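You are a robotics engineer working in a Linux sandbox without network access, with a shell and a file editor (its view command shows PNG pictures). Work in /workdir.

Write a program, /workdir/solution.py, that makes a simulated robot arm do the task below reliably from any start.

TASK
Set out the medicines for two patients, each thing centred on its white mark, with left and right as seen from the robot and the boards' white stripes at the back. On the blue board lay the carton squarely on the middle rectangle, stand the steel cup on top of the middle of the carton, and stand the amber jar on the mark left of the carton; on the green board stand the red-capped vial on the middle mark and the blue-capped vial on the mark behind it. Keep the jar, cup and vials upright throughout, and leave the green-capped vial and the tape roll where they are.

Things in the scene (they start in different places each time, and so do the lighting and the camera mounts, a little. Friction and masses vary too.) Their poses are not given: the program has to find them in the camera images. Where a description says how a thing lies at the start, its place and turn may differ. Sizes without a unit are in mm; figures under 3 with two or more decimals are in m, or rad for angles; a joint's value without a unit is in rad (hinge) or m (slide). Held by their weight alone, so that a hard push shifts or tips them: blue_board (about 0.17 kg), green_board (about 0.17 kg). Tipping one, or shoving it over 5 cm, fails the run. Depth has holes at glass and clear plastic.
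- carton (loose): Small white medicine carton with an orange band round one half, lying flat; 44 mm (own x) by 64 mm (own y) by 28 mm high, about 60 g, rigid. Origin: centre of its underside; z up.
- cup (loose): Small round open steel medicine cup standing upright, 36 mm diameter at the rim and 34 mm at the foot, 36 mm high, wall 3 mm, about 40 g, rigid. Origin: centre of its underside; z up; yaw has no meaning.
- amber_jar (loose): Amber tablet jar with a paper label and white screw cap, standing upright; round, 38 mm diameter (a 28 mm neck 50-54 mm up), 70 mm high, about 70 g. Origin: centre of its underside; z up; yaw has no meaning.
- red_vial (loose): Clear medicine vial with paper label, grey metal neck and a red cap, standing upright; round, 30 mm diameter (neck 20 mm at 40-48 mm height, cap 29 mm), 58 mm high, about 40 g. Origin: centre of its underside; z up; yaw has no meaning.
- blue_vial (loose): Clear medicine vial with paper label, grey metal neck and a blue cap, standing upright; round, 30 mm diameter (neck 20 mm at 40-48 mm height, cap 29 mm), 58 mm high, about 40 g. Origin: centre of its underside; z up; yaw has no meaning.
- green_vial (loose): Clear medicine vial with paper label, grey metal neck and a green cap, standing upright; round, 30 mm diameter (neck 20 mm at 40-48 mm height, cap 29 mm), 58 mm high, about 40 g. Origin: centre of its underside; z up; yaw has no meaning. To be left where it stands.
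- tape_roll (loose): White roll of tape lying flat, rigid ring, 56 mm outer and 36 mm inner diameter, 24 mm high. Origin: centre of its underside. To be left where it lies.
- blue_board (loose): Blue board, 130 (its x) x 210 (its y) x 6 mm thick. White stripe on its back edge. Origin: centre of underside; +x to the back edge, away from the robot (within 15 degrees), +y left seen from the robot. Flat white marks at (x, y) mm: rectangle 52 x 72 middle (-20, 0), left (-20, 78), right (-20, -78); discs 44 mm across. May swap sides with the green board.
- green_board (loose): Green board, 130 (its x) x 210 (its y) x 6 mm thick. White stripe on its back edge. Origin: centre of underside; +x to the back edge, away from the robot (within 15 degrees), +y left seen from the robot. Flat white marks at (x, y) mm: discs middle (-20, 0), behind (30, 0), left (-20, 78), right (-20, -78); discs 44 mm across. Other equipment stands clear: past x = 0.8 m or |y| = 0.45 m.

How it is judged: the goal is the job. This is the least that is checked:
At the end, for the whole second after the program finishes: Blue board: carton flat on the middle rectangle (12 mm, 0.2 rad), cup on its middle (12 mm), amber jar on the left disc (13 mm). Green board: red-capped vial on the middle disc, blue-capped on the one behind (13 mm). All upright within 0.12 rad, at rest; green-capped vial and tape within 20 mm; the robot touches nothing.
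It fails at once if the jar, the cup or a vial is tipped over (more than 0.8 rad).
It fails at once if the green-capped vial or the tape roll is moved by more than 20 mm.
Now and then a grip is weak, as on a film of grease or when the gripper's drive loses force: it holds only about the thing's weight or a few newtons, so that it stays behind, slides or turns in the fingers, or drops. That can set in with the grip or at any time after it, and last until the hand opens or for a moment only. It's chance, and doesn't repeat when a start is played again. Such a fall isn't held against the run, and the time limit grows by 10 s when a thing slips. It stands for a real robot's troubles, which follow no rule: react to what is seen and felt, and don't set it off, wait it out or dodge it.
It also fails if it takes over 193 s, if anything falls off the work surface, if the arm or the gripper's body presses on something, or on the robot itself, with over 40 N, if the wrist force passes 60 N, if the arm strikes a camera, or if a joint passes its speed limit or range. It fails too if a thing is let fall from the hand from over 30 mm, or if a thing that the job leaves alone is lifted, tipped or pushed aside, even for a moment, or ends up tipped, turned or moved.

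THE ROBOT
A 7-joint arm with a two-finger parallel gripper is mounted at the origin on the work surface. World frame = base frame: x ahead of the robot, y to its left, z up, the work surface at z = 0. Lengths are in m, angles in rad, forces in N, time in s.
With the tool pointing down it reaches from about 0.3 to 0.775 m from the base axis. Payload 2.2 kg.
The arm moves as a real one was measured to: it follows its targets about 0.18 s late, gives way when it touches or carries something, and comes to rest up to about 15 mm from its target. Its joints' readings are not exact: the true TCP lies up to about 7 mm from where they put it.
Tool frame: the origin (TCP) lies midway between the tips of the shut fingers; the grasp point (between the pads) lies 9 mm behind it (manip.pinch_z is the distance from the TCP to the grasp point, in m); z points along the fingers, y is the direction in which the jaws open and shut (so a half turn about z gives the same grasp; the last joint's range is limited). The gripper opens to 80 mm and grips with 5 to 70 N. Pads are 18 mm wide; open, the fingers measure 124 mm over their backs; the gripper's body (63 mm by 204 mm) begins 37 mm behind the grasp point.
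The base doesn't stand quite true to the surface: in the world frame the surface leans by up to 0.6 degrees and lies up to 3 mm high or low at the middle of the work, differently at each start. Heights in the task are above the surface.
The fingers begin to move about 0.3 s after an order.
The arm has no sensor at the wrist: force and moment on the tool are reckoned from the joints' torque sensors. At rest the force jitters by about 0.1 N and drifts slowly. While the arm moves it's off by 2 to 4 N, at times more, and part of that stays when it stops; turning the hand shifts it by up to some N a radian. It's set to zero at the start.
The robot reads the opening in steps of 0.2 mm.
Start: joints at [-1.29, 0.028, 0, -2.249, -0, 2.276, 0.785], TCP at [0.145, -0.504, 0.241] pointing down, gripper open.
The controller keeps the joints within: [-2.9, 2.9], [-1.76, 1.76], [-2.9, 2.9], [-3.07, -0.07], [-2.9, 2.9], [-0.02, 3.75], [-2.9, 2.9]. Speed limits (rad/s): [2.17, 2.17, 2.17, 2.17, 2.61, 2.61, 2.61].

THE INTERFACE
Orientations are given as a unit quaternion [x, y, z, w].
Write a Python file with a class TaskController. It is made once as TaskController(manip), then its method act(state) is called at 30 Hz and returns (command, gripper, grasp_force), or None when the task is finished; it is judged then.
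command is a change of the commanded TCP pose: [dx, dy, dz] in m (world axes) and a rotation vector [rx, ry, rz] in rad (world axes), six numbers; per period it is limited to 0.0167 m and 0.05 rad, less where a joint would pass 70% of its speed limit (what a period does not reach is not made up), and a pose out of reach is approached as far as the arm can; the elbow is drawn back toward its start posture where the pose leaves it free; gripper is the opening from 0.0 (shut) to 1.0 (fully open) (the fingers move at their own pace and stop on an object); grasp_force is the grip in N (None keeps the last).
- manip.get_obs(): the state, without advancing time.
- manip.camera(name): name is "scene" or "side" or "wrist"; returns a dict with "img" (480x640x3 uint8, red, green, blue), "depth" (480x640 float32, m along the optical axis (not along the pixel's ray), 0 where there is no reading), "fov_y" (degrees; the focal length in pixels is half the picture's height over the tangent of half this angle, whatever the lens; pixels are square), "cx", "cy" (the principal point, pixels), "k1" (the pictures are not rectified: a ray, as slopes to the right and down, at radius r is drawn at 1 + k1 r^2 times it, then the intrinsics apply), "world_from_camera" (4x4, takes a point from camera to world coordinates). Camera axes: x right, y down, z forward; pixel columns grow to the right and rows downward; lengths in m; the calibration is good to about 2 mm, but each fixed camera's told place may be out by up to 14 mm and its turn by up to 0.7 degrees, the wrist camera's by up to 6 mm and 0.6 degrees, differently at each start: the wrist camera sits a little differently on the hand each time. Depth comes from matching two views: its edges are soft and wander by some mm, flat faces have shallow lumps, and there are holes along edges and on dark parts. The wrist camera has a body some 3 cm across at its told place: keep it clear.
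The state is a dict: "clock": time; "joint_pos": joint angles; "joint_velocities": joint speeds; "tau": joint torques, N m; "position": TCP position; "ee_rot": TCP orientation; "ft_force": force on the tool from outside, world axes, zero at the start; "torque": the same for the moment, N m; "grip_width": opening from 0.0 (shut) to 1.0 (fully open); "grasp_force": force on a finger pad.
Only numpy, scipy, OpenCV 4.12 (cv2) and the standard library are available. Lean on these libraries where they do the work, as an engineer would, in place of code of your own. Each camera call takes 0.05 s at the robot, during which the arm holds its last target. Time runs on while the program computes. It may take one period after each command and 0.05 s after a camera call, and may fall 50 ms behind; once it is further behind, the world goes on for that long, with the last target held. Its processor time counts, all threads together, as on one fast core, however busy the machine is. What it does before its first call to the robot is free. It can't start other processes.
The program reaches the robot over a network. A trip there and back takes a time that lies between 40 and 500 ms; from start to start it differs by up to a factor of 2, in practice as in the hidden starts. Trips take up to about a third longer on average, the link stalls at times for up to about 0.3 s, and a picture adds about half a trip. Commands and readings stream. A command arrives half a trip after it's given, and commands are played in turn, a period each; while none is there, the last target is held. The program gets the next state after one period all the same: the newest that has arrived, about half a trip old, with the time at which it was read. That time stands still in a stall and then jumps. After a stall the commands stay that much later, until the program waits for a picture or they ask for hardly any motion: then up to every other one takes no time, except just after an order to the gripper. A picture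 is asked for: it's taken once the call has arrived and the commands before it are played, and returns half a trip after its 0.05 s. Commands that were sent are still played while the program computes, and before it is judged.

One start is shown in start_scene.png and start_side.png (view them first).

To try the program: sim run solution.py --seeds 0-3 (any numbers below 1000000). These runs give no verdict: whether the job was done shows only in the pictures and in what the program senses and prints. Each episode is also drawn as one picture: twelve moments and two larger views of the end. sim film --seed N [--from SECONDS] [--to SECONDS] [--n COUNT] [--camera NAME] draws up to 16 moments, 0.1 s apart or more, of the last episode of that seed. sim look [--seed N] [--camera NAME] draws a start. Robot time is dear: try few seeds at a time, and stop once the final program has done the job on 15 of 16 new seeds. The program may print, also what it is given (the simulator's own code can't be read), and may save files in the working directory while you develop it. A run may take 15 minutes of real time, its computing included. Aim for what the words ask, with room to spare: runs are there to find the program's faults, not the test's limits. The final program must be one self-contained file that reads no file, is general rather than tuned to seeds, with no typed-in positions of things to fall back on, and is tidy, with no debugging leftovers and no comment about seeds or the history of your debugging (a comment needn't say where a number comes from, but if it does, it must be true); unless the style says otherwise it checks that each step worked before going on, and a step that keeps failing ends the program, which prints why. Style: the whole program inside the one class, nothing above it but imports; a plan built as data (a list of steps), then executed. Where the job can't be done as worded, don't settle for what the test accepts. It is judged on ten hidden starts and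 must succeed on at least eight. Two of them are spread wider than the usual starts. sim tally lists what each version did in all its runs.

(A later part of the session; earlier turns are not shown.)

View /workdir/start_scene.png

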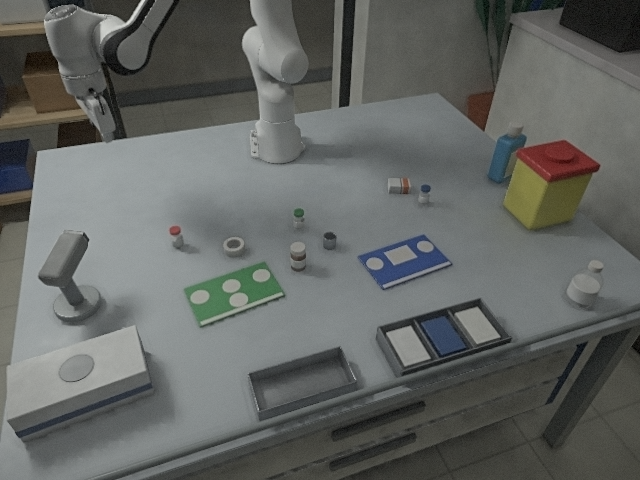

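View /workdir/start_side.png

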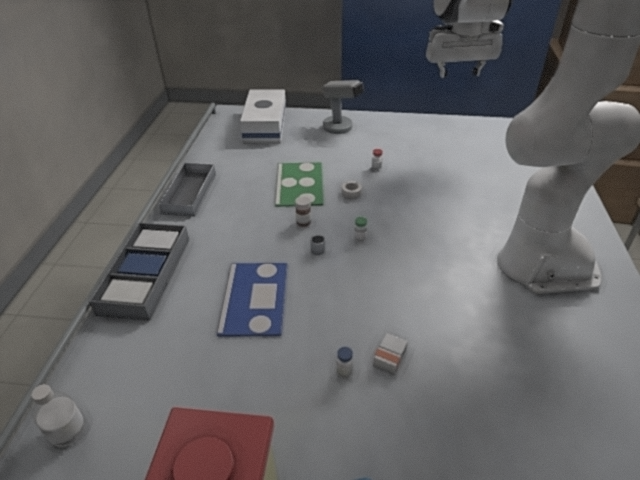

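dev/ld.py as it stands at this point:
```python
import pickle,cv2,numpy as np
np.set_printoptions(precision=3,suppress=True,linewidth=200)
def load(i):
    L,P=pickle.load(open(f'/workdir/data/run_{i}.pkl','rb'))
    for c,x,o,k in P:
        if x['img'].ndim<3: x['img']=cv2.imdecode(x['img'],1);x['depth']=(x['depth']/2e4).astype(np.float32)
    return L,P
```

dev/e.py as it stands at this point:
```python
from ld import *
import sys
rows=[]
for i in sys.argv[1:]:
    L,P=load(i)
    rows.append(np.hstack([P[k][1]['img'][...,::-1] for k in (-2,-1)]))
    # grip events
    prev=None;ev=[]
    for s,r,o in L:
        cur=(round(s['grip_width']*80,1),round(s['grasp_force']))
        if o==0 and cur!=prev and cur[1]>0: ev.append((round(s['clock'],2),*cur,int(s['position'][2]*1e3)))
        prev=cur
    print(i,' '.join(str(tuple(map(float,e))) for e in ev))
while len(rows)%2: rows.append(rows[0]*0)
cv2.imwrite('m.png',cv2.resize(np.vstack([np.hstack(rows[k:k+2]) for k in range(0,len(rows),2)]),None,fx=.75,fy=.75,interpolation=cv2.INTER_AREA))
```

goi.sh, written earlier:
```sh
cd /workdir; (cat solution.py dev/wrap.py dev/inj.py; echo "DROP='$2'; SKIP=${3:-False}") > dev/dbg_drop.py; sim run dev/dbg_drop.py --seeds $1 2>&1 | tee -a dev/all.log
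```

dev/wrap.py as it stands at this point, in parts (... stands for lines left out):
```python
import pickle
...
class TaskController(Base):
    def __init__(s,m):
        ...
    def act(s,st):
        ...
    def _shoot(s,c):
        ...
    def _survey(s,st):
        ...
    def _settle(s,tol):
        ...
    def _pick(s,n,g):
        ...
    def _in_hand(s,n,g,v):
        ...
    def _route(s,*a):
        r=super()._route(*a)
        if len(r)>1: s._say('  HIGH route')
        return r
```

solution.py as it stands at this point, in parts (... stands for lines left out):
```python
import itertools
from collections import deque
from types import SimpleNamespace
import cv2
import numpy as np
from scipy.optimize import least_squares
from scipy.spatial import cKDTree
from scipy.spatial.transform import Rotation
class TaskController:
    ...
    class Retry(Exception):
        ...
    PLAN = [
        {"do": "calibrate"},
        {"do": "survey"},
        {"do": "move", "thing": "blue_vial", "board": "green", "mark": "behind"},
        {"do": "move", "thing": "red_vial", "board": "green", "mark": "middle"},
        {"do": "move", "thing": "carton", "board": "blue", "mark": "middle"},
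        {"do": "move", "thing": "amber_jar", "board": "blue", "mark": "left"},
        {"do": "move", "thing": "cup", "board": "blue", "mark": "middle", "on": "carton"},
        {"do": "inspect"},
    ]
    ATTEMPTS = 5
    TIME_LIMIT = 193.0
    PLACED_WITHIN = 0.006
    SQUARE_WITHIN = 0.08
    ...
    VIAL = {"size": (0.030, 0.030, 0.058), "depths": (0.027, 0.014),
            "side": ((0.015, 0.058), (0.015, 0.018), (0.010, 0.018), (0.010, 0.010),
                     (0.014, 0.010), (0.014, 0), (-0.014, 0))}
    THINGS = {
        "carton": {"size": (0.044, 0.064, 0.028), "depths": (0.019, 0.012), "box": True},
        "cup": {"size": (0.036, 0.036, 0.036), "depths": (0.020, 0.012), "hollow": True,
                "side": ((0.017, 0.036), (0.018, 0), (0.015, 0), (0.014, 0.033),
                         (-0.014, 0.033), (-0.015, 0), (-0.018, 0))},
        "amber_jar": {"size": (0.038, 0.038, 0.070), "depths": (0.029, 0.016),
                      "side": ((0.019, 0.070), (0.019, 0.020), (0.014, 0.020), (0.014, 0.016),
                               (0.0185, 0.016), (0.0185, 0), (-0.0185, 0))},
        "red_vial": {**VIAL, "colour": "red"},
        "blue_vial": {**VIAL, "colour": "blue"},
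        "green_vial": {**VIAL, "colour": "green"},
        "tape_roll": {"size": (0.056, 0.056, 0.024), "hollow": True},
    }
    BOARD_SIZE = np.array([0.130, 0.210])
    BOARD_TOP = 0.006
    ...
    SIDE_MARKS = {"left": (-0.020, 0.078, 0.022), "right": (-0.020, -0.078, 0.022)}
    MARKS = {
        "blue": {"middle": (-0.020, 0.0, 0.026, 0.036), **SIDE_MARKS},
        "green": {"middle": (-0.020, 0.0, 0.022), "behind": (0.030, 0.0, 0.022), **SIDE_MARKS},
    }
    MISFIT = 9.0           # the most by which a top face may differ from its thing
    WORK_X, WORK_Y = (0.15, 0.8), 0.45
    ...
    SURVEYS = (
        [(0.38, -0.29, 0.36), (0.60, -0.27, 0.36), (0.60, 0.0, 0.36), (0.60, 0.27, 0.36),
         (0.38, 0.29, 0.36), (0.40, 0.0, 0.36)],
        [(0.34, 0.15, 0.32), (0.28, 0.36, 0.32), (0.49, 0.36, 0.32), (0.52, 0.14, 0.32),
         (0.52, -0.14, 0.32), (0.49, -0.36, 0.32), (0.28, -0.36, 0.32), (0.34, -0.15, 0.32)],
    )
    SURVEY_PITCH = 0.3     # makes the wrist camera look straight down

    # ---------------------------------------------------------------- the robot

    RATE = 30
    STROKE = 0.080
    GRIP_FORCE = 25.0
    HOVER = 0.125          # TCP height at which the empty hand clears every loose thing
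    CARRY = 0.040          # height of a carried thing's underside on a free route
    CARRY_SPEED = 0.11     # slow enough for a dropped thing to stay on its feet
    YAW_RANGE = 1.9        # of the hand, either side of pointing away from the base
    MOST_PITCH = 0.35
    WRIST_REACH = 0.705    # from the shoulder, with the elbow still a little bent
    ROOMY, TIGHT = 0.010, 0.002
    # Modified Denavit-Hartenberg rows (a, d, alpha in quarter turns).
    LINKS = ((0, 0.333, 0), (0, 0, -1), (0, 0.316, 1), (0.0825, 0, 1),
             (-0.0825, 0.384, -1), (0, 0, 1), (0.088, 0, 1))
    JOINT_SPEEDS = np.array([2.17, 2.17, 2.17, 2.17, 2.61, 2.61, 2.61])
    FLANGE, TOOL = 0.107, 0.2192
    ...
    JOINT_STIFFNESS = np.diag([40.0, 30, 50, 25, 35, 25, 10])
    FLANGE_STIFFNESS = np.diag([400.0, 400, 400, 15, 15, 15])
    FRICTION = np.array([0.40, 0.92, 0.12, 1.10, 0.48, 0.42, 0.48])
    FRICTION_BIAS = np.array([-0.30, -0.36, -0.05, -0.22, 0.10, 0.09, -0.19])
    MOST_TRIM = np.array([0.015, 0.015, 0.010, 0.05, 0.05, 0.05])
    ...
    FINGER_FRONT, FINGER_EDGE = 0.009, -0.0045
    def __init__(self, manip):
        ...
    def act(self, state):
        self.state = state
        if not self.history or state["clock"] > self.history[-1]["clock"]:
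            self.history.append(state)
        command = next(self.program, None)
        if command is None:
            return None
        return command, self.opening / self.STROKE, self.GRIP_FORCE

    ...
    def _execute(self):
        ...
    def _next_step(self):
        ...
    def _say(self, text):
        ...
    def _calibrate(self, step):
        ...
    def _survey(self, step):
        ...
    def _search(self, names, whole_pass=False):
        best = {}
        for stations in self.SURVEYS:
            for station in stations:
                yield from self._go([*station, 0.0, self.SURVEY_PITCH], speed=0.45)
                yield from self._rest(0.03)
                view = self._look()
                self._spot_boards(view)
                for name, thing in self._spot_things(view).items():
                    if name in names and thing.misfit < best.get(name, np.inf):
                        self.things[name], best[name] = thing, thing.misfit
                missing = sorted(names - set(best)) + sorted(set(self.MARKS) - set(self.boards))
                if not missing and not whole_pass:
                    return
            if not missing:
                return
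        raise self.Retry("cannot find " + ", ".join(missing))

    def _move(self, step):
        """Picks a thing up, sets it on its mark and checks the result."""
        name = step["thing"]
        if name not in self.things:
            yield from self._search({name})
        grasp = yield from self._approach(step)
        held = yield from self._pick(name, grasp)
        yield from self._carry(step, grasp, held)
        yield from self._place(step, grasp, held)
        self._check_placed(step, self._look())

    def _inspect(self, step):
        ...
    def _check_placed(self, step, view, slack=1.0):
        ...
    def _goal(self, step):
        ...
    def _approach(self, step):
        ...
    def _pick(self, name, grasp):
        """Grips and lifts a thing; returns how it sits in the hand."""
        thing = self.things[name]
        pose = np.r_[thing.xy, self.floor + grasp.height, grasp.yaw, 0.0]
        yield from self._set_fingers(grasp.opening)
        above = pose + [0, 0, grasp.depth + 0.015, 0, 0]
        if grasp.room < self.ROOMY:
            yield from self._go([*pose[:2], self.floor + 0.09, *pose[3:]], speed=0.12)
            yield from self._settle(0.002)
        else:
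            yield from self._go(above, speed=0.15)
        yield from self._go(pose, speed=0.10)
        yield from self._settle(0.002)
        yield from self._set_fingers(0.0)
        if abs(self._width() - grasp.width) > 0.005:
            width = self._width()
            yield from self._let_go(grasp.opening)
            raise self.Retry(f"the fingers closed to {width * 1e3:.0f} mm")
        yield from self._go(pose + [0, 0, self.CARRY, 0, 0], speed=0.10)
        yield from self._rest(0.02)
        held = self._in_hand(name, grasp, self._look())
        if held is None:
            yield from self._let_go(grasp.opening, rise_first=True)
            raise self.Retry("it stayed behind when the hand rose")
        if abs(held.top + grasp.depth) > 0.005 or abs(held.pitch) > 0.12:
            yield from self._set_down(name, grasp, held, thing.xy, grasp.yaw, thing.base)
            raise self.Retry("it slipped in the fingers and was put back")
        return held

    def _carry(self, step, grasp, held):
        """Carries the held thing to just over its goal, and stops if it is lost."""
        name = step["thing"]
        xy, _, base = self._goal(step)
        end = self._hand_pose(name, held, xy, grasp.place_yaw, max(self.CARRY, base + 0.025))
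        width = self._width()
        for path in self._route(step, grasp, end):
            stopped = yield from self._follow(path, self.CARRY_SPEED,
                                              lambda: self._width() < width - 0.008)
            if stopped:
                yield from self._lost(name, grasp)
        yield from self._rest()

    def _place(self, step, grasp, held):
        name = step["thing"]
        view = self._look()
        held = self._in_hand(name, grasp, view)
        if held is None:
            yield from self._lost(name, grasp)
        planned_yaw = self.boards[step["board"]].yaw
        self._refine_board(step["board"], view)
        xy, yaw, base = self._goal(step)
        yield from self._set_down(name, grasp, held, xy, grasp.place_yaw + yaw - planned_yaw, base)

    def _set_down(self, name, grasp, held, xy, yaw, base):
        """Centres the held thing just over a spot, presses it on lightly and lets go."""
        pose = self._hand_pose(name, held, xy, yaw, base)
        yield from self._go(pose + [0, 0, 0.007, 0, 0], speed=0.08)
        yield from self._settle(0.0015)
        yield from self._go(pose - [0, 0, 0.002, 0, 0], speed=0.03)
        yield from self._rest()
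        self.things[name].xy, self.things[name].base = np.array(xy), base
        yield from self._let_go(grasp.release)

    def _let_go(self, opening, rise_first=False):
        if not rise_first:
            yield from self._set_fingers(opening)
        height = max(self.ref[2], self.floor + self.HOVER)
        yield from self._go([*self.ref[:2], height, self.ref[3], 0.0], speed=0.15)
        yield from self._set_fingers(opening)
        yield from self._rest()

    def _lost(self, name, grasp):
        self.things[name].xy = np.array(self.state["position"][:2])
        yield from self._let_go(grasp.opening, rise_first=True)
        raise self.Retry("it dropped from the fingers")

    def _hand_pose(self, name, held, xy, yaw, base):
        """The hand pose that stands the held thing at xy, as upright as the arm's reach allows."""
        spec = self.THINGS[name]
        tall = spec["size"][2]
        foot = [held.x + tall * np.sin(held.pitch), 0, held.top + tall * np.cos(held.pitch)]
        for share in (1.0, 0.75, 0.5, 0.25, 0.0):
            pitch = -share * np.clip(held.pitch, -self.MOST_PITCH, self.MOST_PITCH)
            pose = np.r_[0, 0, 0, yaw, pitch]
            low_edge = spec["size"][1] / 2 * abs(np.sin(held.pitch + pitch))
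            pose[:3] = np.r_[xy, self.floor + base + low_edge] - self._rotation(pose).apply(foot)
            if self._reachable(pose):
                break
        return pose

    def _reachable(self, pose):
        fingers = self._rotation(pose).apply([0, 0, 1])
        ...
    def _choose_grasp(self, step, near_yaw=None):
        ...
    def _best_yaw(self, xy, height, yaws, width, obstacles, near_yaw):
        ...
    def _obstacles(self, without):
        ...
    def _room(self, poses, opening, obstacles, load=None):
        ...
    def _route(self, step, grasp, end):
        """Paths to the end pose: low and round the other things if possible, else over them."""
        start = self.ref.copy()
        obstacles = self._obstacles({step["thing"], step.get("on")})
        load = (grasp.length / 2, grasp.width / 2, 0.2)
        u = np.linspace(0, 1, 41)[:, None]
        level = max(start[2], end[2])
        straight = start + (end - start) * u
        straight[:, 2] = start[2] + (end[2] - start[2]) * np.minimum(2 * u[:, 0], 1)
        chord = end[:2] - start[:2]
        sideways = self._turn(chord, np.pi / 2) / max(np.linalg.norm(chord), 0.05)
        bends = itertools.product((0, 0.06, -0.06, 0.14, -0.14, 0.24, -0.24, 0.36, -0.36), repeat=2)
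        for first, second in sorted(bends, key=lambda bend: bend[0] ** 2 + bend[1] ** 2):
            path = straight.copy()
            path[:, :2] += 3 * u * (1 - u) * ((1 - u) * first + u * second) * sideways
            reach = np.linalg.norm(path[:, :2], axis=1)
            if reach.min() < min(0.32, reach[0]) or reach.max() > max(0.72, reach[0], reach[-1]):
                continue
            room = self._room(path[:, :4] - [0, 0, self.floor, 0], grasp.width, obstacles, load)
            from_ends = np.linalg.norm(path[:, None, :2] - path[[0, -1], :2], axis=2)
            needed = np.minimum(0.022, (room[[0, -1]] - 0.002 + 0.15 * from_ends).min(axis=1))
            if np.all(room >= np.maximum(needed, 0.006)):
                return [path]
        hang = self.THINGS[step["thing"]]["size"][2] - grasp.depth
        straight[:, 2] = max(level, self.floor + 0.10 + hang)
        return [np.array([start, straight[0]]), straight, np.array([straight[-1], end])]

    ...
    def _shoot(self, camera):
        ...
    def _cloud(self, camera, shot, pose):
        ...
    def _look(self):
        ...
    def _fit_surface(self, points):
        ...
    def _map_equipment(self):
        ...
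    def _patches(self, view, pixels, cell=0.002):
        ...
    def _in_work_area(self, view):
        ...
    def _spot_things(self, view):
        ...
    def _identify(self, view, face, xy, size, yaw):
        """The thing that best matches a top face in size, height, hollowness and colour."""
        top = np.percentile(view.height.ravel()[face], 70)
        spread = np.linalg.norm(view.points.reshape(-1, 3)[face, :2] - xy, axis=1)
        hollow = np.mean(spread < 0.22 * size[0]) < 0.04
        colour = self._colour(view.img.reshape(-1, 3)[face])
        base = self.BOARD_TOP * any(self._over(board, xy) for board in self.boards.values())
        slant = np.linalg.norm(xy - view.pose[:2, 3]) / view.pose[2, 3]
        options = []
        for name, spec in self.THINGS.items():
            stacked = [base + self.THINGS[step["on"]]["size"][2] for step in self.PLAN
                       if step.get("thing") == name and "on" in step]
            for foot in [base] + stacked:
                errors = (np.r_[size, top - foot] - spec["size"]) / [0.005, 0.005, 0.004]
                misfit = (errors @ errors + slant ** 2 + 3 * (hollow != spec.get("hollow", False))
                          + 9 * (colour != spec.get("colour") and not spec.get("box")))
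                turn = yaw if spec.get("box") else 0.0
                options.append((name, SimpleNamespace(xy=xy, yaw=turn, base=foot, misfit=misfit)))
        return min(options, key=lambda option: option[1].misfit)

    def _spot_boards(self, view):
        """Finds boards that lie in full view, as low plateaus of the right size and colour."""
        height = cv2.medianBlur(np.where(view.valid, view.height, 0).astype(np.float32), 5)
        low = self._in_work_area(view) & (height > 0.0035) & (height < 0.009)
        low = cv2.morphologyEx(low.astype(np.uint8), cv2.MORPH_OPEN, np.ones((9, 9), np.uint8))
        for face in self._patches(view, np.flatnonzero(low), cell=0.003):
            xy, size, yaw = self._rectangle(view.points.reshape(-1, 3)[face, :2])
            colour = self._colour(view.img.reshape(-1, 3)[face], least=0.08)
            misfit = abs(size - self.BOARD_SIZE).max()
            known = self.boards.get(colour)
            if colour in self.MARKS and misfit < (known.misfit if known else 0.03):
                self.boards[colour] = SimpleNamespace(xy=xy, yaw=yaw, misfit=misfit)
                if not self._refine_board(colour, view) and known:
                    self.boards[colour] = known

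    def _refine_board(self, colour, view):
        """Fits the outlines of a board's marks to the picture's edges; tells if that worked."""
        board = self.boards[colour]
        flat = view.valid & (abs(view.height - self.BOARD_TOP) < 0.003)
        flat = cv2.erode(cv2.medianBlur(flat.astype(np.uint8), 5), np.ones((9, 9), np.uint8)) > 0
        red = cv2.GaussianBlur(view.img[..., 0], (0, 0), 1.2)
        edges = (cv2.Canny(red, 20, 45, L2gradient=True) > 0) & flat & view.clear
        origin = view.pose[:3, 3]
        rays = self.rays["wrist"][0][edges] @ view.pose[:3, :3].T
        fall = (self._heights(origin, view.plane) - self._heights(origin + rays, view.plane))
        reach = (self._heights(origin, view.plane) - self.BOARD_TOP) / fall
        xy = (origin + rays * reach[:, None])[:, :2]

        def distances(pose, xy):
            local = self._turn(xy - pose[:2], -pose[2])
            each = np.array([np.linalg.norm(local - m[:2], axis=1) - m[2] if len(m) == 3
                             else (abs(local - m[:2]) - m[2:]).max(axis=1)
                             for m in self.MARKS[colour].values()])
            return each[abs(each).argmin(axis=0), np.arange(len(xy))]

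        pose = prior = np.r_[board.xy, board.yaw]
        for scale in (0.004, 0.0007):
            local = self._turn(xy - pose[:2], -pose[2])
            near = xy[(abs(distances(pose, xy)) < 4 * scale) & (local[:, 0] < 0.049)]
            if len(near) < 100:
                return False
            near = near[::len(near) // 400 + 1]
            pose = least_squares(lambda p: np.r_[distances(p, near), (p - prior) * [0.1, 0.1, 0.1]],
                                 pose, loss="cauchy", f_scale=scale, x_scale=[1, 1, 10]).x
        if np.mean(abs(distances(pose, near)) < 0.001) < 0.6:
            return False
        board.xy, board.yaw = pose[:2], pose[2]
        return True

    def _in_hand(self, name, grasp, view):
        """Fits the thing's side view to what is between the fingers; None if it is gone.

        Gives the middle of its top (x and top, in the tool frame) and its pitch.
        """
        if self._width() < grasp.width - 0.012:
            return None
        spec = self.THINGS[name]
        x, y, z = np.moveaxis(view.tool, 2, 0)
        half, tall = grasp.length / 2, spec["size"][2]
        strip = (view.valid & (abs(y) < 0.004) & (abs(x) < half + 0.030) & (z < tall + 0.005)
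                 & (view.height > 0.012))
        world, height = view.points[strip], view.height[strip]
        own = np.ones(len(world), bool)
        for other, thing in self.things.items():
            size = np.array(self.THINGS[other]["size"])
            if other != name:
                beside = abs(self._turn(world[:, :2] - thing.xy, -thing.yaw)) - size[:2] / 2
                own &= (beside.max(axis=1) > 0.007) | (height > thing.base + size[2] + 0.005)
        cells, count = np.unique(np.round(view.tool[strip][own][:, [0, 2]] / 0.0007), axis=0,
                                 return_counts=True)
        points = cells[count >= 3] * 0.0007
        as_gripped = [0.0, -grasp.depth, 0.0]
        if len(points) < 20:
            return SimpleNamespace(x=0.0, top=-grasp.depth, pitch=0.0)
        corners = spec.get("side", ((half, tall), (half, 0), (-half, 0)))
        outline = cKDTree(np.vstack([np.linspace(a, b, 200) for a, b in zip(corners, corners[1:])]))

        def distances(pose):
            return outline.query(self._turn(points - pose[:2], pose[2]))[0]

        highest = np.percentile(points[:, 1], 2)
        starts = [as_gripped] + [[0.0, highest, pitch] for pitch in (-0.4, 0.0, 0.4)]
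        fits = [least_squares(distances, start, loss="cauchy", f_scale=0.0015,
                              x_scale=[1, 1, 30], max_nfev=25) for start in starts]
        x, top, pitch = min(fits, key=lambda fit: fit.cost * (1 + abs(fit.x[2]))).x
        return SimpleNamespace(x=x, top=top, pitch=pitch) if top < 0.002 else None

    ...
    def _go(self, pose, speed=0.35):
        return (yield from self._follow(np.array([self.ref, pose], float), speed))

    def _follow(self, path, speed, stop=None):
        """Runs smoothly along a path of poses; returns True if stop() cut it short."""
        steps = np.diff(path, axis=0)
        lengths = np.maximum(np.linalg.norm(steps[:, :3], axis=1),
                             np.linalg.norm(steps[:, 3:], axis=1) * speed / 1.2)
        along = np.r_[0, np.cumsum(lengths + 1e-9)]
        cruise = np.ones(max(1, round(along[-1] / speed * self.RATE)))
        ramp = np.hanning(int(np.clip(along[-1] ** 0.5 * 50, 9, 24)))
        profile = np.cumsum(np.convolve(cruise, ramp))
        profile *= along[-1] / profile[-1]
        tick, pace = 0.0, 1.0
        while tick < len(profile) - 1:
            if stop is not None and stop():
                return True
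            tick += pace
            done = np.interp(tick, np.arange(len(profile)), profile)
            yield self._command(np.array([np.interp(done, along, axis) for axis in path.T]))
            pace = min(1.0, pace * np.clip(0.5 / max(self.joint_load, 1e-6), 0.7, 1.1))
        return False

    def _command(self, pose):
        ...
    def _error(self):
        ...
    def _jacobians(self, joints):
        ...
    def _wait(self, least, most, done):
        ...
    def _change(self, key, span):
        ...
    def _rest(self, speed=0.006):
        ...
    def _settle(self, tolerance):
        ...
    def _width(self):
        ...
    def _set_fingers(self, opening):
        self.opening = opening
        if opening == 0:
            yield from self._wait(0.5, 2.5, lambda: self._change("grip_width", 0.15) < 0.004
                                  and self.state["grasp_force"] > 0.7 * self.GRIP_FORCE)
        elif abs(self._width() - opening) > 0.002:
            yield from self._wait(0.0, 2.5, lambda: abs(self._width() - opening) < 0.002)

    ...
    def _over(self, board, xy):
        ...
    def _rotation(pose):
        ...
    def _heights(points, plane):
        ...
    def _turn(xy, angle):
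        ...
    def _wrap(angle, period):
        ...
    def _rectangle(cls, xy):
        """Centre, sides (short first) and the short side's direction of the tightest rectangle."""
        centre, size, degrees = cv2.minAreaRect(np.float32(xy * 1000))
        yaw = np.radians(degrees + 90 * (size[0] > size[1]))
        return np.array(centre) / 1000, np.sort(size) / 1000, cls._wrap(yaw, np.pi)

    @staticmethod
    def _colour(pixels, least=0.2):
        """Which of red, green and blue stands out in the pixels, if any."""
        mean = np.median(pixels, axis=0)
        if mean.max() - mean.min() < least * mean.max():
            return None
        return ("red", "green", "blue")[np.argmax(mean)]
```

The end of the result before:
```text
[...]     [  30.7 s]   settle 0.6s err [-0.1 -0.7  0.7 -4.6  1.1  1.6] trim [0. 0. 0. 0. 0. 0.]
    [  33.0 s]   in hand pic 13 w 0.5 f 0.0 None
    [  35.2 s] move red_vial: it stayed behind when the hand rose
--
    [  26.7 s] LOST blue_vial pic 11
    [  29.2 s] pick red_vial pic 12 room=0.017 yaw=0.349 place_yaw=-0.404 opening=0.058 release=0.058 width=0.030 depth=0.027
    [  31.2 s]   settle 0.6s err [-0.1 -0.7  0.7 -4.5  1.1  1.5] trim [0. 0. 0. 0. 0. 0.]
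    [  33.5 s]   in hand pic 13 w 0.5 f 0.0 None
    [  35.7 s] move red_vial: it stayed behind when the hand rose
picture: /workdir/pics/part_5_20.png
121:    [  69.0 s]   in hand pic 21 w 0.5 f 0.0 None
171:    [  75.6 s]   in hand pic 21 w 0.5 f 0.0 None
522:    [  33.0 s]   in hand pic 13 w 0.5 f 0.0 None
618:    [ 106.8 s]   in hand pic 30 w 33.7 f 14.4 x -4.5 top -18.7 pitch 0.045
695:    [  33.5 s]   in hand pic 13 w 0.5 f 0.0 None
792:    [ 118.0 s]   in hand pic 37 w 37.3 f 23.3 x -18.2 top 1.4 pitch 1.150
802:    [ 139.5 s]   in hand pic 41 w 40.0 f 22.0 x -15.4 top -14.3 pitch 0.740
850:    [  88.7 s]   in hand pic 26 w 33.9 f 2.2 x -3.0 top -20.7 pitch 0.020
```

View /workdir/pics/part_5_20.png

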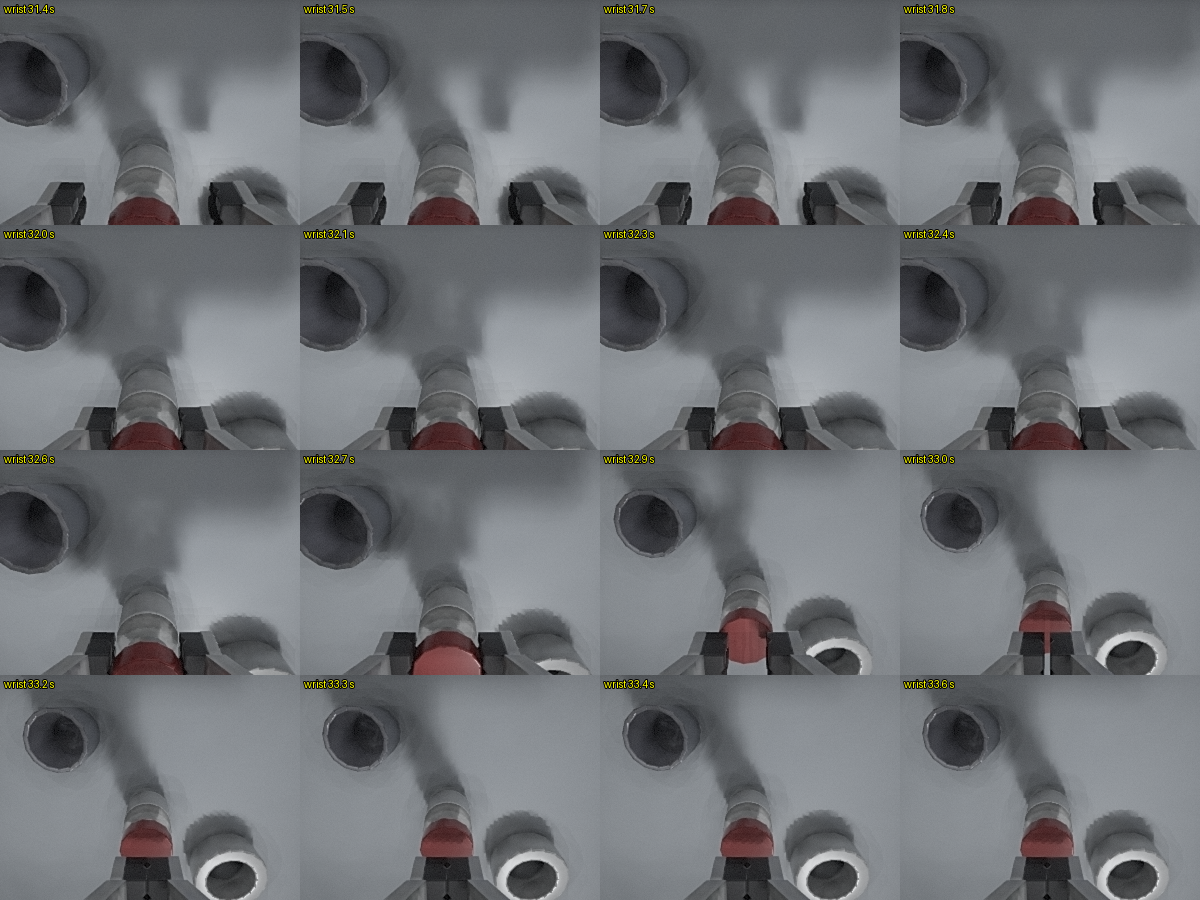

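```bash
cd /workdir; cat > dev/ed.py <<'E'
class Ed:
    def __init__(e,f='solution.py'): e.f=f; e.s=open(f).read()
    def rep(e,a,b):
        assert e.s.count(a)==1,(e.s.count(a),a); e.s=e.s.replace(a,b)
    def between(e,a,b,new):
        i=e.s.index(a);j=e.s.index(b,i);e.s=e.s[:i]+new+e.s[j:]
    def save(e): open(e.f,'w').write(e.s)
E
python3 - <<'E'
import sys;sys.path.insert(0,'dev')
from ed import Ed
e=Ed()
e.between("    CARRY = 0.040","    YAW_RANGE",'''    CARRY_SPEED = 0.10     # low and slow, so that a thing which drops is less likely to topple
''')
e.between("        yield from self._set_fingers(0.0)\n","    def _set_down",'''        yield from self._set_fingers(0.0)
        width, weak = self._width(), self._weak()
        if weak or abs(width - grasp.width) > 0.005:
            yield from self._let_go(grasp.opening)
            raise self.Retry("the grip is weak" if weak else f"the grip is {width * 1e3:.0f} mm wide")
        yield from self._go(pose + [0, 0, self._carry_height(grasp), 0, 0], speed=0.08)
        yield from self._rest(0.02)
        held = self._in_hand(name, grasp, self._look())
        if held is None:
            yield from self._lost(name, grasp, "it stayed behind when the hand rose")
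        if self._insecure(grasp, held):
            yield from self._set_down(name, grasp, held, thing.xy, grasp.yaw, thing.base)
            raise self.Retry("the grip gave way, so it was put back")
        return held

    def _carry(self, step, grasp, held):
        """Carries the held thing to just over its goal, watching the grip on the way."""
        name = step["thing"]
        xy, _, base = self._goal(step)
        height = max(self._carry_height(grasp), base + 0.016)
        end = self._hand_pose(name, held, xy, grasp.place_yaw, height)

        def trouble():
            return (self._width() < width - 0.008
                    or ((self._weak() or abs(self._width() - width) > 0.0006)
                        and self._support(name, grasp) is not None))

        paths = self._route(step, grasp, end)
        while paths:
            width = self._width()
            paths[0] = yield from self._follow(paths[0], self.CARRY_SPEED, trouble)
            if paths[0] is None:
                paths.pop(0)
                continue
            yield from self._rest(0.02)
            held = self._in_hand(name, grasp, self._look())
            if held is None:
                yield from self._lost(name, grasp, "it dropped on the way")
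            support = self._support(name, grasp)
            if self._insecure(grasp, held) and support is not None:
                yield from self._set_down(name, grasp, held, self.ref[:2], self.ref[3], support)
                raise self.Retry("the grip gave way, so it was set down on the way")
        yield from self._rest()

    def _place(self, step, grasp):
        name = step["thing"]
        view = self._look()
        held = self._in_hand(name, grasp, view)
        if held is None:
            yield from self._lost(name, grasp, "it dropped over its mark")
        planned_yaw = self.boards[step["board"]].yaw
        self._refine_board(step["board"], view)
        xy, yaw, base = self._goal(step)
        yield from self._set_down(name, grasp, held, xy, grasp.place_yaw + yaw - planned_yaw, base)

    def _carry_height(self, grasp):
        """Just high enough for a slipping thing to come free of the fingers, not be dragged."""
        return self.BOARD_TOP + grasp.depth

    def _weak(self):
        return self.state["grasp_force"] < 0.5 * self.GRIP_FORCE

    def _insecure(self, grasp, held):
        return self._weak() or abs(held.top + grasp.depth) > 0.006 or abs(held.pitch) > 0.15

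    def _support(self, name, grasp):
        """Height of the flat, free spot under the held thing; None if there is no such spot."""
        xy, reach = self.ref[:2], np.hypot(grasp.length, grasp.width) / 2
        corners = xy + reach * np.array([[1, 1], [1, -1], [-1, 1], [-1, -1]])
        on_board = np.any([self._over(board, corners) for board in self.boards.values()], axis=0)
        if on_board.any() != on_board.all():
            return None
        base = self.BOARD_TOP * on_board.all()
        hang = self.THINGS[name]["size"][2] - grasp.depth
        room = self._room(np.array([[*xy, base + hang, self.ref[3]]]), grasp.release,
                          self._obstacles({name}), (grasp.length / 2, grasp.width / 2, hang))
        return base if room[0] > self.ROOMY else None

''')
e.rep("self._place(step, grasp, held)","self._place(step, grasp)")
e.between("    def _let_go","    def _hand_pose",'''    def _let_go(self, opening):
        yield from self._set_fingers(opening)
        yield from self._rise()

    def _rise(self):
        height = max(self.ref[2], self.floor + self.HOVER)
        yield from self._go([*self.ref[:2], height, self.ref[3], 0.0], speed=0.15)
        yield from self._rest()

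    def _lost(self, name, grasp, reason):
        """Gets the hand out of the way and looks for the thing it no longer holds."""
        del self.things[name]
        yield from self._rise()
        yield from self._set_fingers(grasp.opening)
        self.things.update(self._spot_things(self._look()))
        raise self.Retry(reason)

''')
e.rep('''        straight[:, 2] = start[2] + (end[2] - start[2]) * np.minimum(2 * u[:, 0], 1)
        chord = end[:2] - start[:2]
''','''        chord = end[:2] - start[:2]
''')
e.rep('''            reach = np.linalg.norm(path[:, :2], axis=1)
''','''            from_ends = np.linalg.norm(path[:, None, :2] - path[[0, -1], :2], axis=2)
            path[1:, 2] = np.interp(from_ends[1:, 1], [0.08, 0.13], [end[2], start[2]])
            reach = np.linalg.norm(path[:, :2], axis=1)
''')
e.rep('''            from_ends = np.linalg.norm(path[:, None, :2] - path[[0, -1], :2], axis=2)
            needed''','''            needed''')
e.rep('''                return [path]
        hang = self.THINGS[step["thing"]]["size"][2] - grasp.depth
        straight[:, 2] = max(level, self.floor + 0.10 + hang)
''','''                if chord @ chord > 0.13 ** 2:
                    return [path]
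                path[:, 2] = level
                return [np.array([start, path[0]]), path, np.array([path[-1], end])]
        hang = self.THINGS[step["thing"]]["size"][2] - grasp.depth
        for height in np.arange(0.05, 0.16, 0.01):
            straight[:, 2] = max(level, self.floor + height + hang)
            if self._room(straight[:, :4] - [0, 0, self.floor, 0], grasp.width, obstacles,
                          (*load[:2], hang + grasp.depth / 2)).min() > 0.015:
                break
''')
e.rep('''"""Runs smoothly along a path of poses; returns True if stop() cut it short."""''','''"""Runs smoothly along a path of poses; if stop() cuts it short, returns the rest."""''')
e.rep('''        tick, pace = 0.0, 1.0
''','''        tick, pace, done = 0.0, 1.0, 0.0
''')
e.rep('''                return True
            tick''','''                return np.vstack([self.ref, path[along > done]])
            tick''')
e.rep("        return False\n\n    def _command","        return None\n\n    def _command")
e.rep("        return (yield from self._follow(np.array([self.ref, pose], float), speed))","        yield from self._follow(np.array([self.ref, pose], float), speed)")
e.rep('''and self.state["grasp_force"] > 0.7 * self.GRIP_FORCE)''','''and (self.state["grasp_force"] > 0.3 or self._width() < 0.002))''')
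e.rep('''        best = {}
        for stations in self.SURVEYS:
''','''        best = {}
        here = [] if whole_pass else [[(np.clip(self.ref[0] - 0.06, 0.3, 0.62), self.ref[1], 0.27)]]
        for stations in here + list(self.SURVEYS):
''')
e.rep('''        hollow = np.mean(spread < 0.22 * size[0]) < 0.04
''','''        hollow = np.mean(spread < 0.22 * size[0]) < 0.04
''')
e.rep('''                misfit = (errors @ errors + slant ** 2 + 3 * (hollow != spec.get("hollow", False))
                          + 9 * (colour != spec.get("colour") and not spec.get("box")))
''','''                unlike = (hollow != spec.get("hollow", False) or colour != spec.get("colour"))
                misfit = errors @ errors + slant ** 2 + self.MISFIT * (unlike and "box" not in spec)
''')
e.save()
E
grep -n "_identify" -A22 solution.py | tail -26; cp data/run_{54314,44772}.pkl data/keep/
cat > dev/re.py <<'E'
E
rm dev/re.py; cat > dev/replay.py <<'E'
import sys;sys.path.insert(0,'.')
from ld import *
from solution import TaskController as T
class M:
    def camera(s,n): return s.c
    def get_obs(s): return s.o
def setup(i):
    L,P=load(i);m=M();t=T(m);m.c,m.o=P[0][1:3];t.state=m.o;t._rest=lambda *a:iter(());list(t._calibrate(None));return t,m,P
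if __name__=='__main__':
  for i in sys.argv[1:]:
    t,m,P=setup(i);print('==',i)
    for k,p in enumerate(P):
        if k==0 or p[0]!='wrist': continue
        m.c,m.o=p[1:3];v=t._look()
        if k<7: t._spot_boards(v)
        print(k,'z%.2f'%m.o['position'][2],' '.join(f'{n}:{x.misfit:.1f}' for n,x in t._spot_things(v).items()))
E
python3 dev/replay.py 49814 27206 78352
```

```text
663-                seen[name] = thing
664-        return seen
665-
666:    def _identify(self, view, face, xy, size, yaw):
667-        """The thing that best matches a top face in size, height, hollowness and colour."""
668-        top = np.percentile(view.height.ravel()[face], 70)
669-        spread = np.linalg.norm(view.points.reshape(-1, 3)[face, :2] - xy, axis=1)
670-        hollow = np.mean(spread < 0.22 * size[0]) < 0.04
671-        colour = self._colour(view.img.reshape(-1, 3)[face])
672-        base = self.BOARD_TOP * any(self._over(board, xy) for board in self.boards.values())
673-        slant = np.linalg.norm(xy - view.pose[:2, 3]) / view.pose[2, 3]
674-        options = []
675-        for name, spec in self.THINGS.items():
676-            stacked = [base + self.THINGS[step["on"]]["size"][2] for step in self.PLAN
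677-                       if step.get("thing") == name and "on" in step]
678-            for foot in [base] + stacked:
679-                errors = (np.r_[size, top - foot] - spec["size"]) / [0.005, 0.005, 0.004]
680-                unlike = (hollow != spec.get("hollow", False) or colour != spec.get("colour"))
681-                misfit = errors @ errors + slant ** 2 + self.MISFIT * (unlike and "box" not in spec)
682-                turn = yaw if spec.get("box") else 0.0
683-                options.append((name, SimpleNamespace(xy=xy, yaw=turn, base=foot, misfit=misfit)))
684-        return min(options, key=lambda option: option[1].misfit)
685-
686-    def _spot_boards(self, view):
687-        """Finds boards that lie in full view, as low plateaus of the right size and colour."""
688-        height = cv2.medianBlur(np.where(view.valid, view.height, 0).astype(np.float32), 5)
== 49814
1 z0.36 red_vial:1.1 blue_vial:1.0 cup:0.6
2 z0.36 green_vial:1.1 blue_vial:0.8 red_vial:1.5
3 z0.36 green_vial:1.2 carton:0.3
4 z0.36 
5 z0.36 tape_roll:1.0 amber_jar:0.8
6 z0.36 carton:0.1 blue_vial:1.0 red_vial:0.8 tape_roll:0.4
9 z0.13 blue_vial:0.5
10 z0.08 
11 z0.13 
12 z0.13 red_vial:0.6
13 z0.08 
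14 z0.13 red_vial:0.8
15 z0.13 red_vial:0.7
16 z0.08 
17 z0.08 
18 z0.14 red_vial:0.6
19 z0.13 carton:0.2
20 z0.05 
21 z0.13 carton:0.2
22 z0.13 carton:0.2
23 z0.05 
24 z0.05 
25 z0.13 carton:0.1
26 z0.13 amber_jar:0.4
27 z0.08 
28 z0.13 amber_jar:0.4
29 z0.13 amber_jar:0.3
30 z0.08 
31 z0.08 
32 z0.13 amber_jar:0.3
33 z0.13 cup:0.3
34 z0.06 
35 z0.13 green_vial:0.4
36 z0.13 green_vial:0.5
37 z0.07 
38 z0.13 green_vial:0.4
39 z0.06 
40 z0.13 
41 z0.06 
42 z0.13 
43 z0.06 
== 27206
1 z0.36 amber_jar:0.8 green_vial:0.9
2 z0.36 
3 z0.36 carton:0.3 cup:0.6 red_vial:1.6
4 z0.36 carton:0.3 cup:0.8 tape_roll:0.9
5 z0.36 carton:0.4 cup:0.8 tape_roll:1.1 blue_vial:0.9
6 z0.36 carton:0.1 cup:0.8 red_vial:1.1 green_vial:0.9
9 z0.13 blue_vial:0.6
10 z0.07 
11 z0.12 blue_vial:0.6
12 z0.13 blue_vial:0.5
13 z0.07 
14 z0.07 
15 z0.13 blue_vial:0.5
16 z0.13 red_vial:0.8
17 z0.07 
18 z0.13 
19 z0.13 carton:0.1
20 z0.05 
21 z0.13 cup:0.3
22 z0.13 amber_jar:0.5
23 z0.08 
24 z0.13 
25 z0.13 cup:0.3
26 z0.06 
27 z0.13 
== 78352
1 z0.36 tape_roll:1.1 blue_vial:1.0 green_vial:0.9 amber_jar:0.7
2 z0.36 
3 z0.36 cup:0.4 red_vial:0.6 tape_roll:0.4
4 z0.36 cup:0.8 carton:0.2
5 z0.36 cup:0.6 carton:0.0
6 z0.36 cup:0.4 red_vial:0.8 tape_roll:0.7 blue_vial:1.0
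9 z0.13 blue_vial:0.6
10 z0.08 
11 z0.13 
12 z0.13 cup:0.2 red_vial:0.5
13 z0.07 cup:0.2
14 z0.13 cup:0.2 red_vial:0.6
15 z0.07 cup:0.2
16 z0.13 red_vial:0.6
17 z0.13 red_vial:0.6
18 z0.08 
19 z0.08 
20 z0.14 red_vial:0.5
21 z0.13 carton:0.1
22 z0.05 
23 z0.13 carton:0.3
24 z0.13 carton:0.3
25 z0.05 
26 z0.05 
27 z0.13 carton:0.2
28 z0.13 amber_jar:0.4
29 z0.09 
30 z0.13 amber_jar:0.4
31 z0.13 amber_jar:0.4
32 z0.09 
33 z0.08 
34 z0.13 amber_jar:0.3
35 z0.13 cup:0.2
36 z0.06 
37 z0.13 carton:0.1
```

```bash
cd /workdir; python3 - <<'E'
import sys;sys.path.insert(0,'dev')
from ed import Ed
e=Ed()
e.rep('''                unlike = (hollow != spec.get("hollow", False) or colour != spec.get("colour"))
''','''                unlike = hollow != spec.get("hollow", False) or colour != spec.get("colour", colour)
''')
e.rep("def _colour(pixels, least=0.2):","def _colour(pixels):")
e.rep("< least * mean.max()","< 0.08 * mean.max()")
e.rep(", least=0.08)",")")
e.save()
E
sed -i "s/if len(r)>1: s._say('  HIGH route')/if len(r)>1: s._say(f'  HIGH route {r[1][0][2]-s.ref[2]:.3f}')/" dev/wrap.py
bash dev/goi.sh 20-23 "blue_vial red_vial amber_jar cup" True | grep -v -e settle -e "in hand" -e " pick "
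```

```text
seed 20: ran (132.07 s, 0.89 s of it while the program computed)
  peaks (forces smoothed over 0.04 s; joint_speed as a share of its limit): {'wrist_N': 3.18, 'joint_speed': 0.46}
  printed:
    id 78352
    [  13.9 s] shift [ 0.0778 -1.1779  1.4755] trip 0.25 eq 233 tape_roll[ 0.451 -0.045] blue_vial[ 0.414 -0.236] green_vial[ 0.393 -0.375] amber_jar[ 0.323 -0.341] cup[0.513 0.097] red_vial[0.476 0.035] carton[0.491 0.303] green[ 0.664 -0.268] blue[0.673 0.226]
    [  22.5 s] INJECTED DROP
    [  26.7 s] move blue_vial: it dropped on the way
    [  26.7 s] LOST blue_vial pic 12
    [  34.8 s] INJECTED DROP
    [  38.6 s] move red_vial: it dropped on the way
    [  53.5 s] red_vial is in place, 1.7 mm and 0.00 rad off
    [  71.4 s] carton is in place, 1.6 mm and 0.01 rad off
    [  80.1 s]   HIGH route 0.035
    [  82.6 s] INJECTED DROP
    [  86.0 s] move amber_jar: it dropped on the way
    [ 105.4 s] amber_jar is in place, 1.3 mm and 0.00 rad off
    [ 113.2 s] INJECTED DROP
    [ 117.4 s] move cup: it dropped on the way
    [ 123.0 s]   HIGH route 0.024
    [ 130.5 s] cup is in place, 3.9 mm and 0.00 rad off
    [ 130.5 s] the medicines are set out
seed 21: ran (123.11 s, 1.03 s of it while the program computed)
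  peaks (forces smoothed over 0.04 s; joint_speed as a share of its limit): {'wrist_N': 4.56, 'joint_speed': 0.49}
  printed:
    id 49814
    [  12.9 s] shift [-1.4357 -0.3743  0.9038] trip 0.18 eq 250 red_vial[ 0.473 -0.16 ] blue_vial[ 0.471 -0.226] cup[ 0.438 -0.377] green_vial[ 0.591 -0.07 ] carton[ 0.527 -0.026] tape_roll[0.398 0.19 ] amber_jar[0.369 0.339] green[ 0.642 -0.306] blue[0.676 0.07 ]
    [  24.5 s] move blue_vial: the grip gave way, so it was put back
    [  31.8 s] move blue_vial: it stayed behind when the hand rose
    [  38.2 s] INJECTED DROP
    [  42.0 s] move blue_vial: it dropped on the way
    [  42.0 s] LOST blue_vial pic 17
    [  49.2 s] INJECTED DROP
    [  53.0 s] move red_vial: it dropped on the way
    [  53.0 s] LOST red_vial pic 21
    [  66.7 s] carton is in place, 2.8 mm and 0.01 rad off
    [  75.7 s] INJECTED DROP
    [  79.3 s] move amber_jar: it dropped on the way
    [  92.0 s] amber_jar is in place, 1.0 mm and 0.00 rad off
    [ 100.8 s] INJECTED DROP
    [ 111.3 s] move cup: cup is 7.3 mm and 0.00 rad off
    [ 116.0 s]   HIGH route 0.000
    [ 121.6 s] cup is in place, 1.0 mm and 0.00 rad off
    [ 121.6 s] the medicines are set out
seed 22: ran (112.69 s, 0.77 s of it while the program computed)
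  peaks (forces smoothed over 0.04 s; joint_speed as a share of its limit): {'wrist_N': 3.68, 'joint_speed': 0.53}
  printed:
    id 27206
    [  13.8 s] shift [ 3.0184 -1.1796 -2.3727] trip 0.22 eq 225 amber_jar[ 0.429 -0.326] green_vial[ 0.413 -0.182] carton[0.571 0.09 ] cup[0.529 0.211] red_vial[ 0.48  -0.022] tape_roll[0.47  0.337] blue_vial[0.379 0.258] green[ 0.694 -0.132] blue[0.652 0.282]
    [  21.7 s] INJECTED DROP
    [  25.4 s] move blue_vial: it dropped on the way
    [  44.0 s] blue_vial is in place, 1.0 mm and 0.00 rad off
    [  51.5 s] INJECTED DROP
    [  55.2 s] move red_vial: it dropped on the way
    [  67.8 s] red_vial is in place, 0.8 mm and 0.00 rad off
    [  86.4 s] carton is in place, 0.2 mm and 0.01 rad off
    [  94.7 s]   HIGH route 0.035
    [  96.8 s] INJECTED DROP
    [ 100.2 s] move amber_jar: it dropped on the way
    [ 100.2 s] LOST amber_jar pic 33
    [ 107.1 s]   HIGH route 0.023
    [ 107.5 s] INJECTED DROP
    [ 111.2 s] move cup: it dropped on the way
    [ 111.2 s] LOST cup pic 37
    [ 111.2 s] the medicines are set out
seed 23: ran (101.47 s, 0.62 s of it while the program computed)
  peaks (forces smoothed over 0.04 s; joint_speed as a share of its limit): {'wrist_N': 3.41, 'joint_speed': 0.48}
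  printed:
    id 81579
    [  14.7 s] shift [ 1.2291 -0.9818  4.1703] trip 0.28 eq 254 green_vial[ 0.476 -0.273] amber_jar[ 0.436 -0.193] blue_vial[ 0.336 -0.424] carton[ 0.457 -0.046] cup[0.45  0.179] red_vial[0.438 0.42 ] tape_roll[0.24  0.366] blue[ 0.656 -0.276] green[0.587 0.265]
    [  25.1 s] INJECTED DROP
    [  29.2 s] move blue_vial: it dropped on the way
    [  29.2 s] LOST blue_vial pic 12
    [  38.1 s] INJECTED DROP
    [  42.5 s] move red_vial: it dropped on the way
    [  42.5 s] LOST red_vial pic 16
    [  60.2 s] carton is in place, 1.4 mm and 0.01 rad off
    [  67.9 s] INJECTED DROP
    [  72.0 s] move amber_jar: it dropped on the way
    [  85.4 s] amber_jar is in place, 2.3 mm and 0.00 rad off
    [  92.7 s]   HIGH route 0.084
    [  96.3 s] INJECTED DROP
    [  99.9 s] move cup: it dropped on the way
    [  99.9 s] LOST cup pic 32
    [  99.9 s] the medicines are set out
seed 20 drawn, picture: /workdir/pics/film_25_20.png
seed 21 drawn, picture: /workdir/pics/film_25_21.png
seed 22 drawn, picture: /workdir/pics/film_25_22.png
seed 23 drawn, picture: /workdir/pics/film_25_23.png
4 run
```

```bash
cd /workdir; for i in 78352 49814 27206 81579; do cp data/run_$i.pkl data/run_${i}b.pkl; done; for i in 78352 49814 27206; do cp data/keep/run_$i.pkl data/run_${i}a.pkl; done; python3 - <<'E'
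import sys;sys.path.insert(0,'dev')
from ld import *
ims=[]
for i,ks in ((78352,(11,12)),(49814,(16,17,21)),(27206,(33,37)),(81579,(11,12,15,16,32))):
    L,P=load(i); ims+=[P[k][1]['img'][...,::-1] for k in ks]
cv2.imwrite('m.png',cv2.resize(np.vstack([np.hstack(ims[i:i+4]) for i in range(0,12,4)]),None,fx=.7,fy=.7,interpolation=cv2.INTER_AREA))
E
grep -A16 "id 49814" dev/all.log | tail -16;  python3 dev/e.py 49814b | head -3; python3 - <<'E'
import sys;sys.path.insert(0,'dev')
from ld import *
ims=[]
for i,ks in ((78352,(11,12)),(49814,(16,17,21)),(27206,(33,37)),(81579,(11,12,15,16,32))):
    L,P=load(i); ims+=[P[k][1]['img'][...,::-1] for k in ks]
cv2.imwrite('m.png',cv2.resize(np.vstack([np.hstack(ims[i:i+4]) for i in range(0,12,4)]),None,fx=.7,fy=.7,interpolation=cv2.INTER_AREA))
E
```

View /workdir/m.png

```text
    [  12.9 s] shift [-1.4357 -0.3743  0.9038] trip 0.18 eq 250 red_vial[ 0.473 -0.16 ] blue_vial[ 0.471 -0.226] cup[ 0.438 -0.377] green_vial[ 0.591 -0.07 ] carton[ 0.527 -0.026] tape_roll[0.398 0.19 ] amber_jar[0.369 0.339] green[ 0.642 -0.306] blue[0.676 0.07 ]
    [  15.2 s] pick blue_vial pic 9 room=0.017 yaw=-1.047 place_yaw=-0.509 opening=0.058 release=0.058 width=0.030 depth=0.027
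    [  17.2 s]   settle 0.6s err [ 0.7 -0.1  0.8  1.1 -0.6 -7.4] trim [0. 0. 0. 0. 0. 0.]
    [  19.3 s]   in hand pic 10 w 29.3 f 10.6 x -1.9 top -27.1 pitch 0.022
    [  21.2 s]   settle 1.3s err [-0.7 -0.7  0.2 -1.2  2.9  2.1] trim [ 1.2 -1.   1.  -1.5 -1.7  3.8]
    [  24.5 s] move blue_vial: the grip gave way, so it was put back
    [  25.3 s] pick blue_vial pic 11 room=0.017 yaw=-1.047 place_yaw=-0.509 opening=0.058 release=0.058 width=0.030 depth=0.027
    [  27.3 s]   settle 0.6s err [-0.9 -0.2 -0.3 -1.   3.  -0.1] trim [ 1.2 -1.   1.  -1.5 -1.7  3.8]
    [  29.4 s]   in hand pic 12 w 0.5 f 0.0 None
    [  31.8 s] move blue_vial: it stayed behind when the hand rose
    [  32.9 s] pick blue_vial pic 14 room=0.017 yaw=-0.873 place_yaw=-0.509 opening=0.058 release=0.058 width=0.030 depth=0.027
    [  34.8 s]   settle 0.6s err [-0.9 -0.  -0.4 -1.4  3.7  1.3] trim [ 1.2 -1.   1.  -1.5 -1.7  3.8]
    [  36.9 s]   in hand pic 15 w 28.9 f 25.0 x -3.8 top -25.8 pitch 0.017
    [  38.2 s] INJECTED DROP
    [  39.5 s]   in hand pic 16 w 0.5 f 0.0 None
    [  42.0 s] move blue_vial: it dropped on the way
49814b (17.95, 29.1, 25.0, 35.0) (18.15, 29.1, 16.0, 35.0) (18.18, 29.3, 12.0, 35.0) (18.22, 29.3, 11.0, 35.0) (28.0, 29.1, 25.0, 37.0) (28.03, 28.9, 25.0, 37.0) (28.2, 29.1, 14.0, 37.0) (28.23, 29.6, 4.0, 37.0) (28.27, 29.6, 2.0, 37.0) (28.3, 29.6, 1.0, 37.0) (28.33, 29.8, 1.0, 37.0) (28.53, 29.6, 1.0, 37.0) (28.7, 28.6, 1.0, 46.0) (28.73, 28.9, 1.0, 49.0) (28.8, 28.6, 1.0, 55.0) (28.87, 28.4, 1.0, 62.0) (35.52, 29.1, 25.0, 37.0) (35.55, 28.9, 25.0, 37.0) (38.63, 29.1, 13.0, 74.0) (46.48, 29.1, 25.0, 36.0) (46.52, 28.9, 25.0, 36.0) (49.56, 29.1, 13.0, 73.0) (57.77, 63.5, 4.0, 13.0) (57.81, 63.3, 25.0, 13.0) (72.38, 37.1, 25.0, 44.0) (76.05, 37.3, 14.0, 82.0) (82.97, 37.1, 25.0, 45.0) (97.93, 34.7, 24.0, 23.0) (97.97, 34.4, 25.0, 23.0) (101.15, 34.7, 15.0, 52.0) (101.38, 37.8, 7.0, 52.0) (101.42, 36.9, 24.0, 52.0) (114.63, 33.7, 25.0, 54.0)
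```

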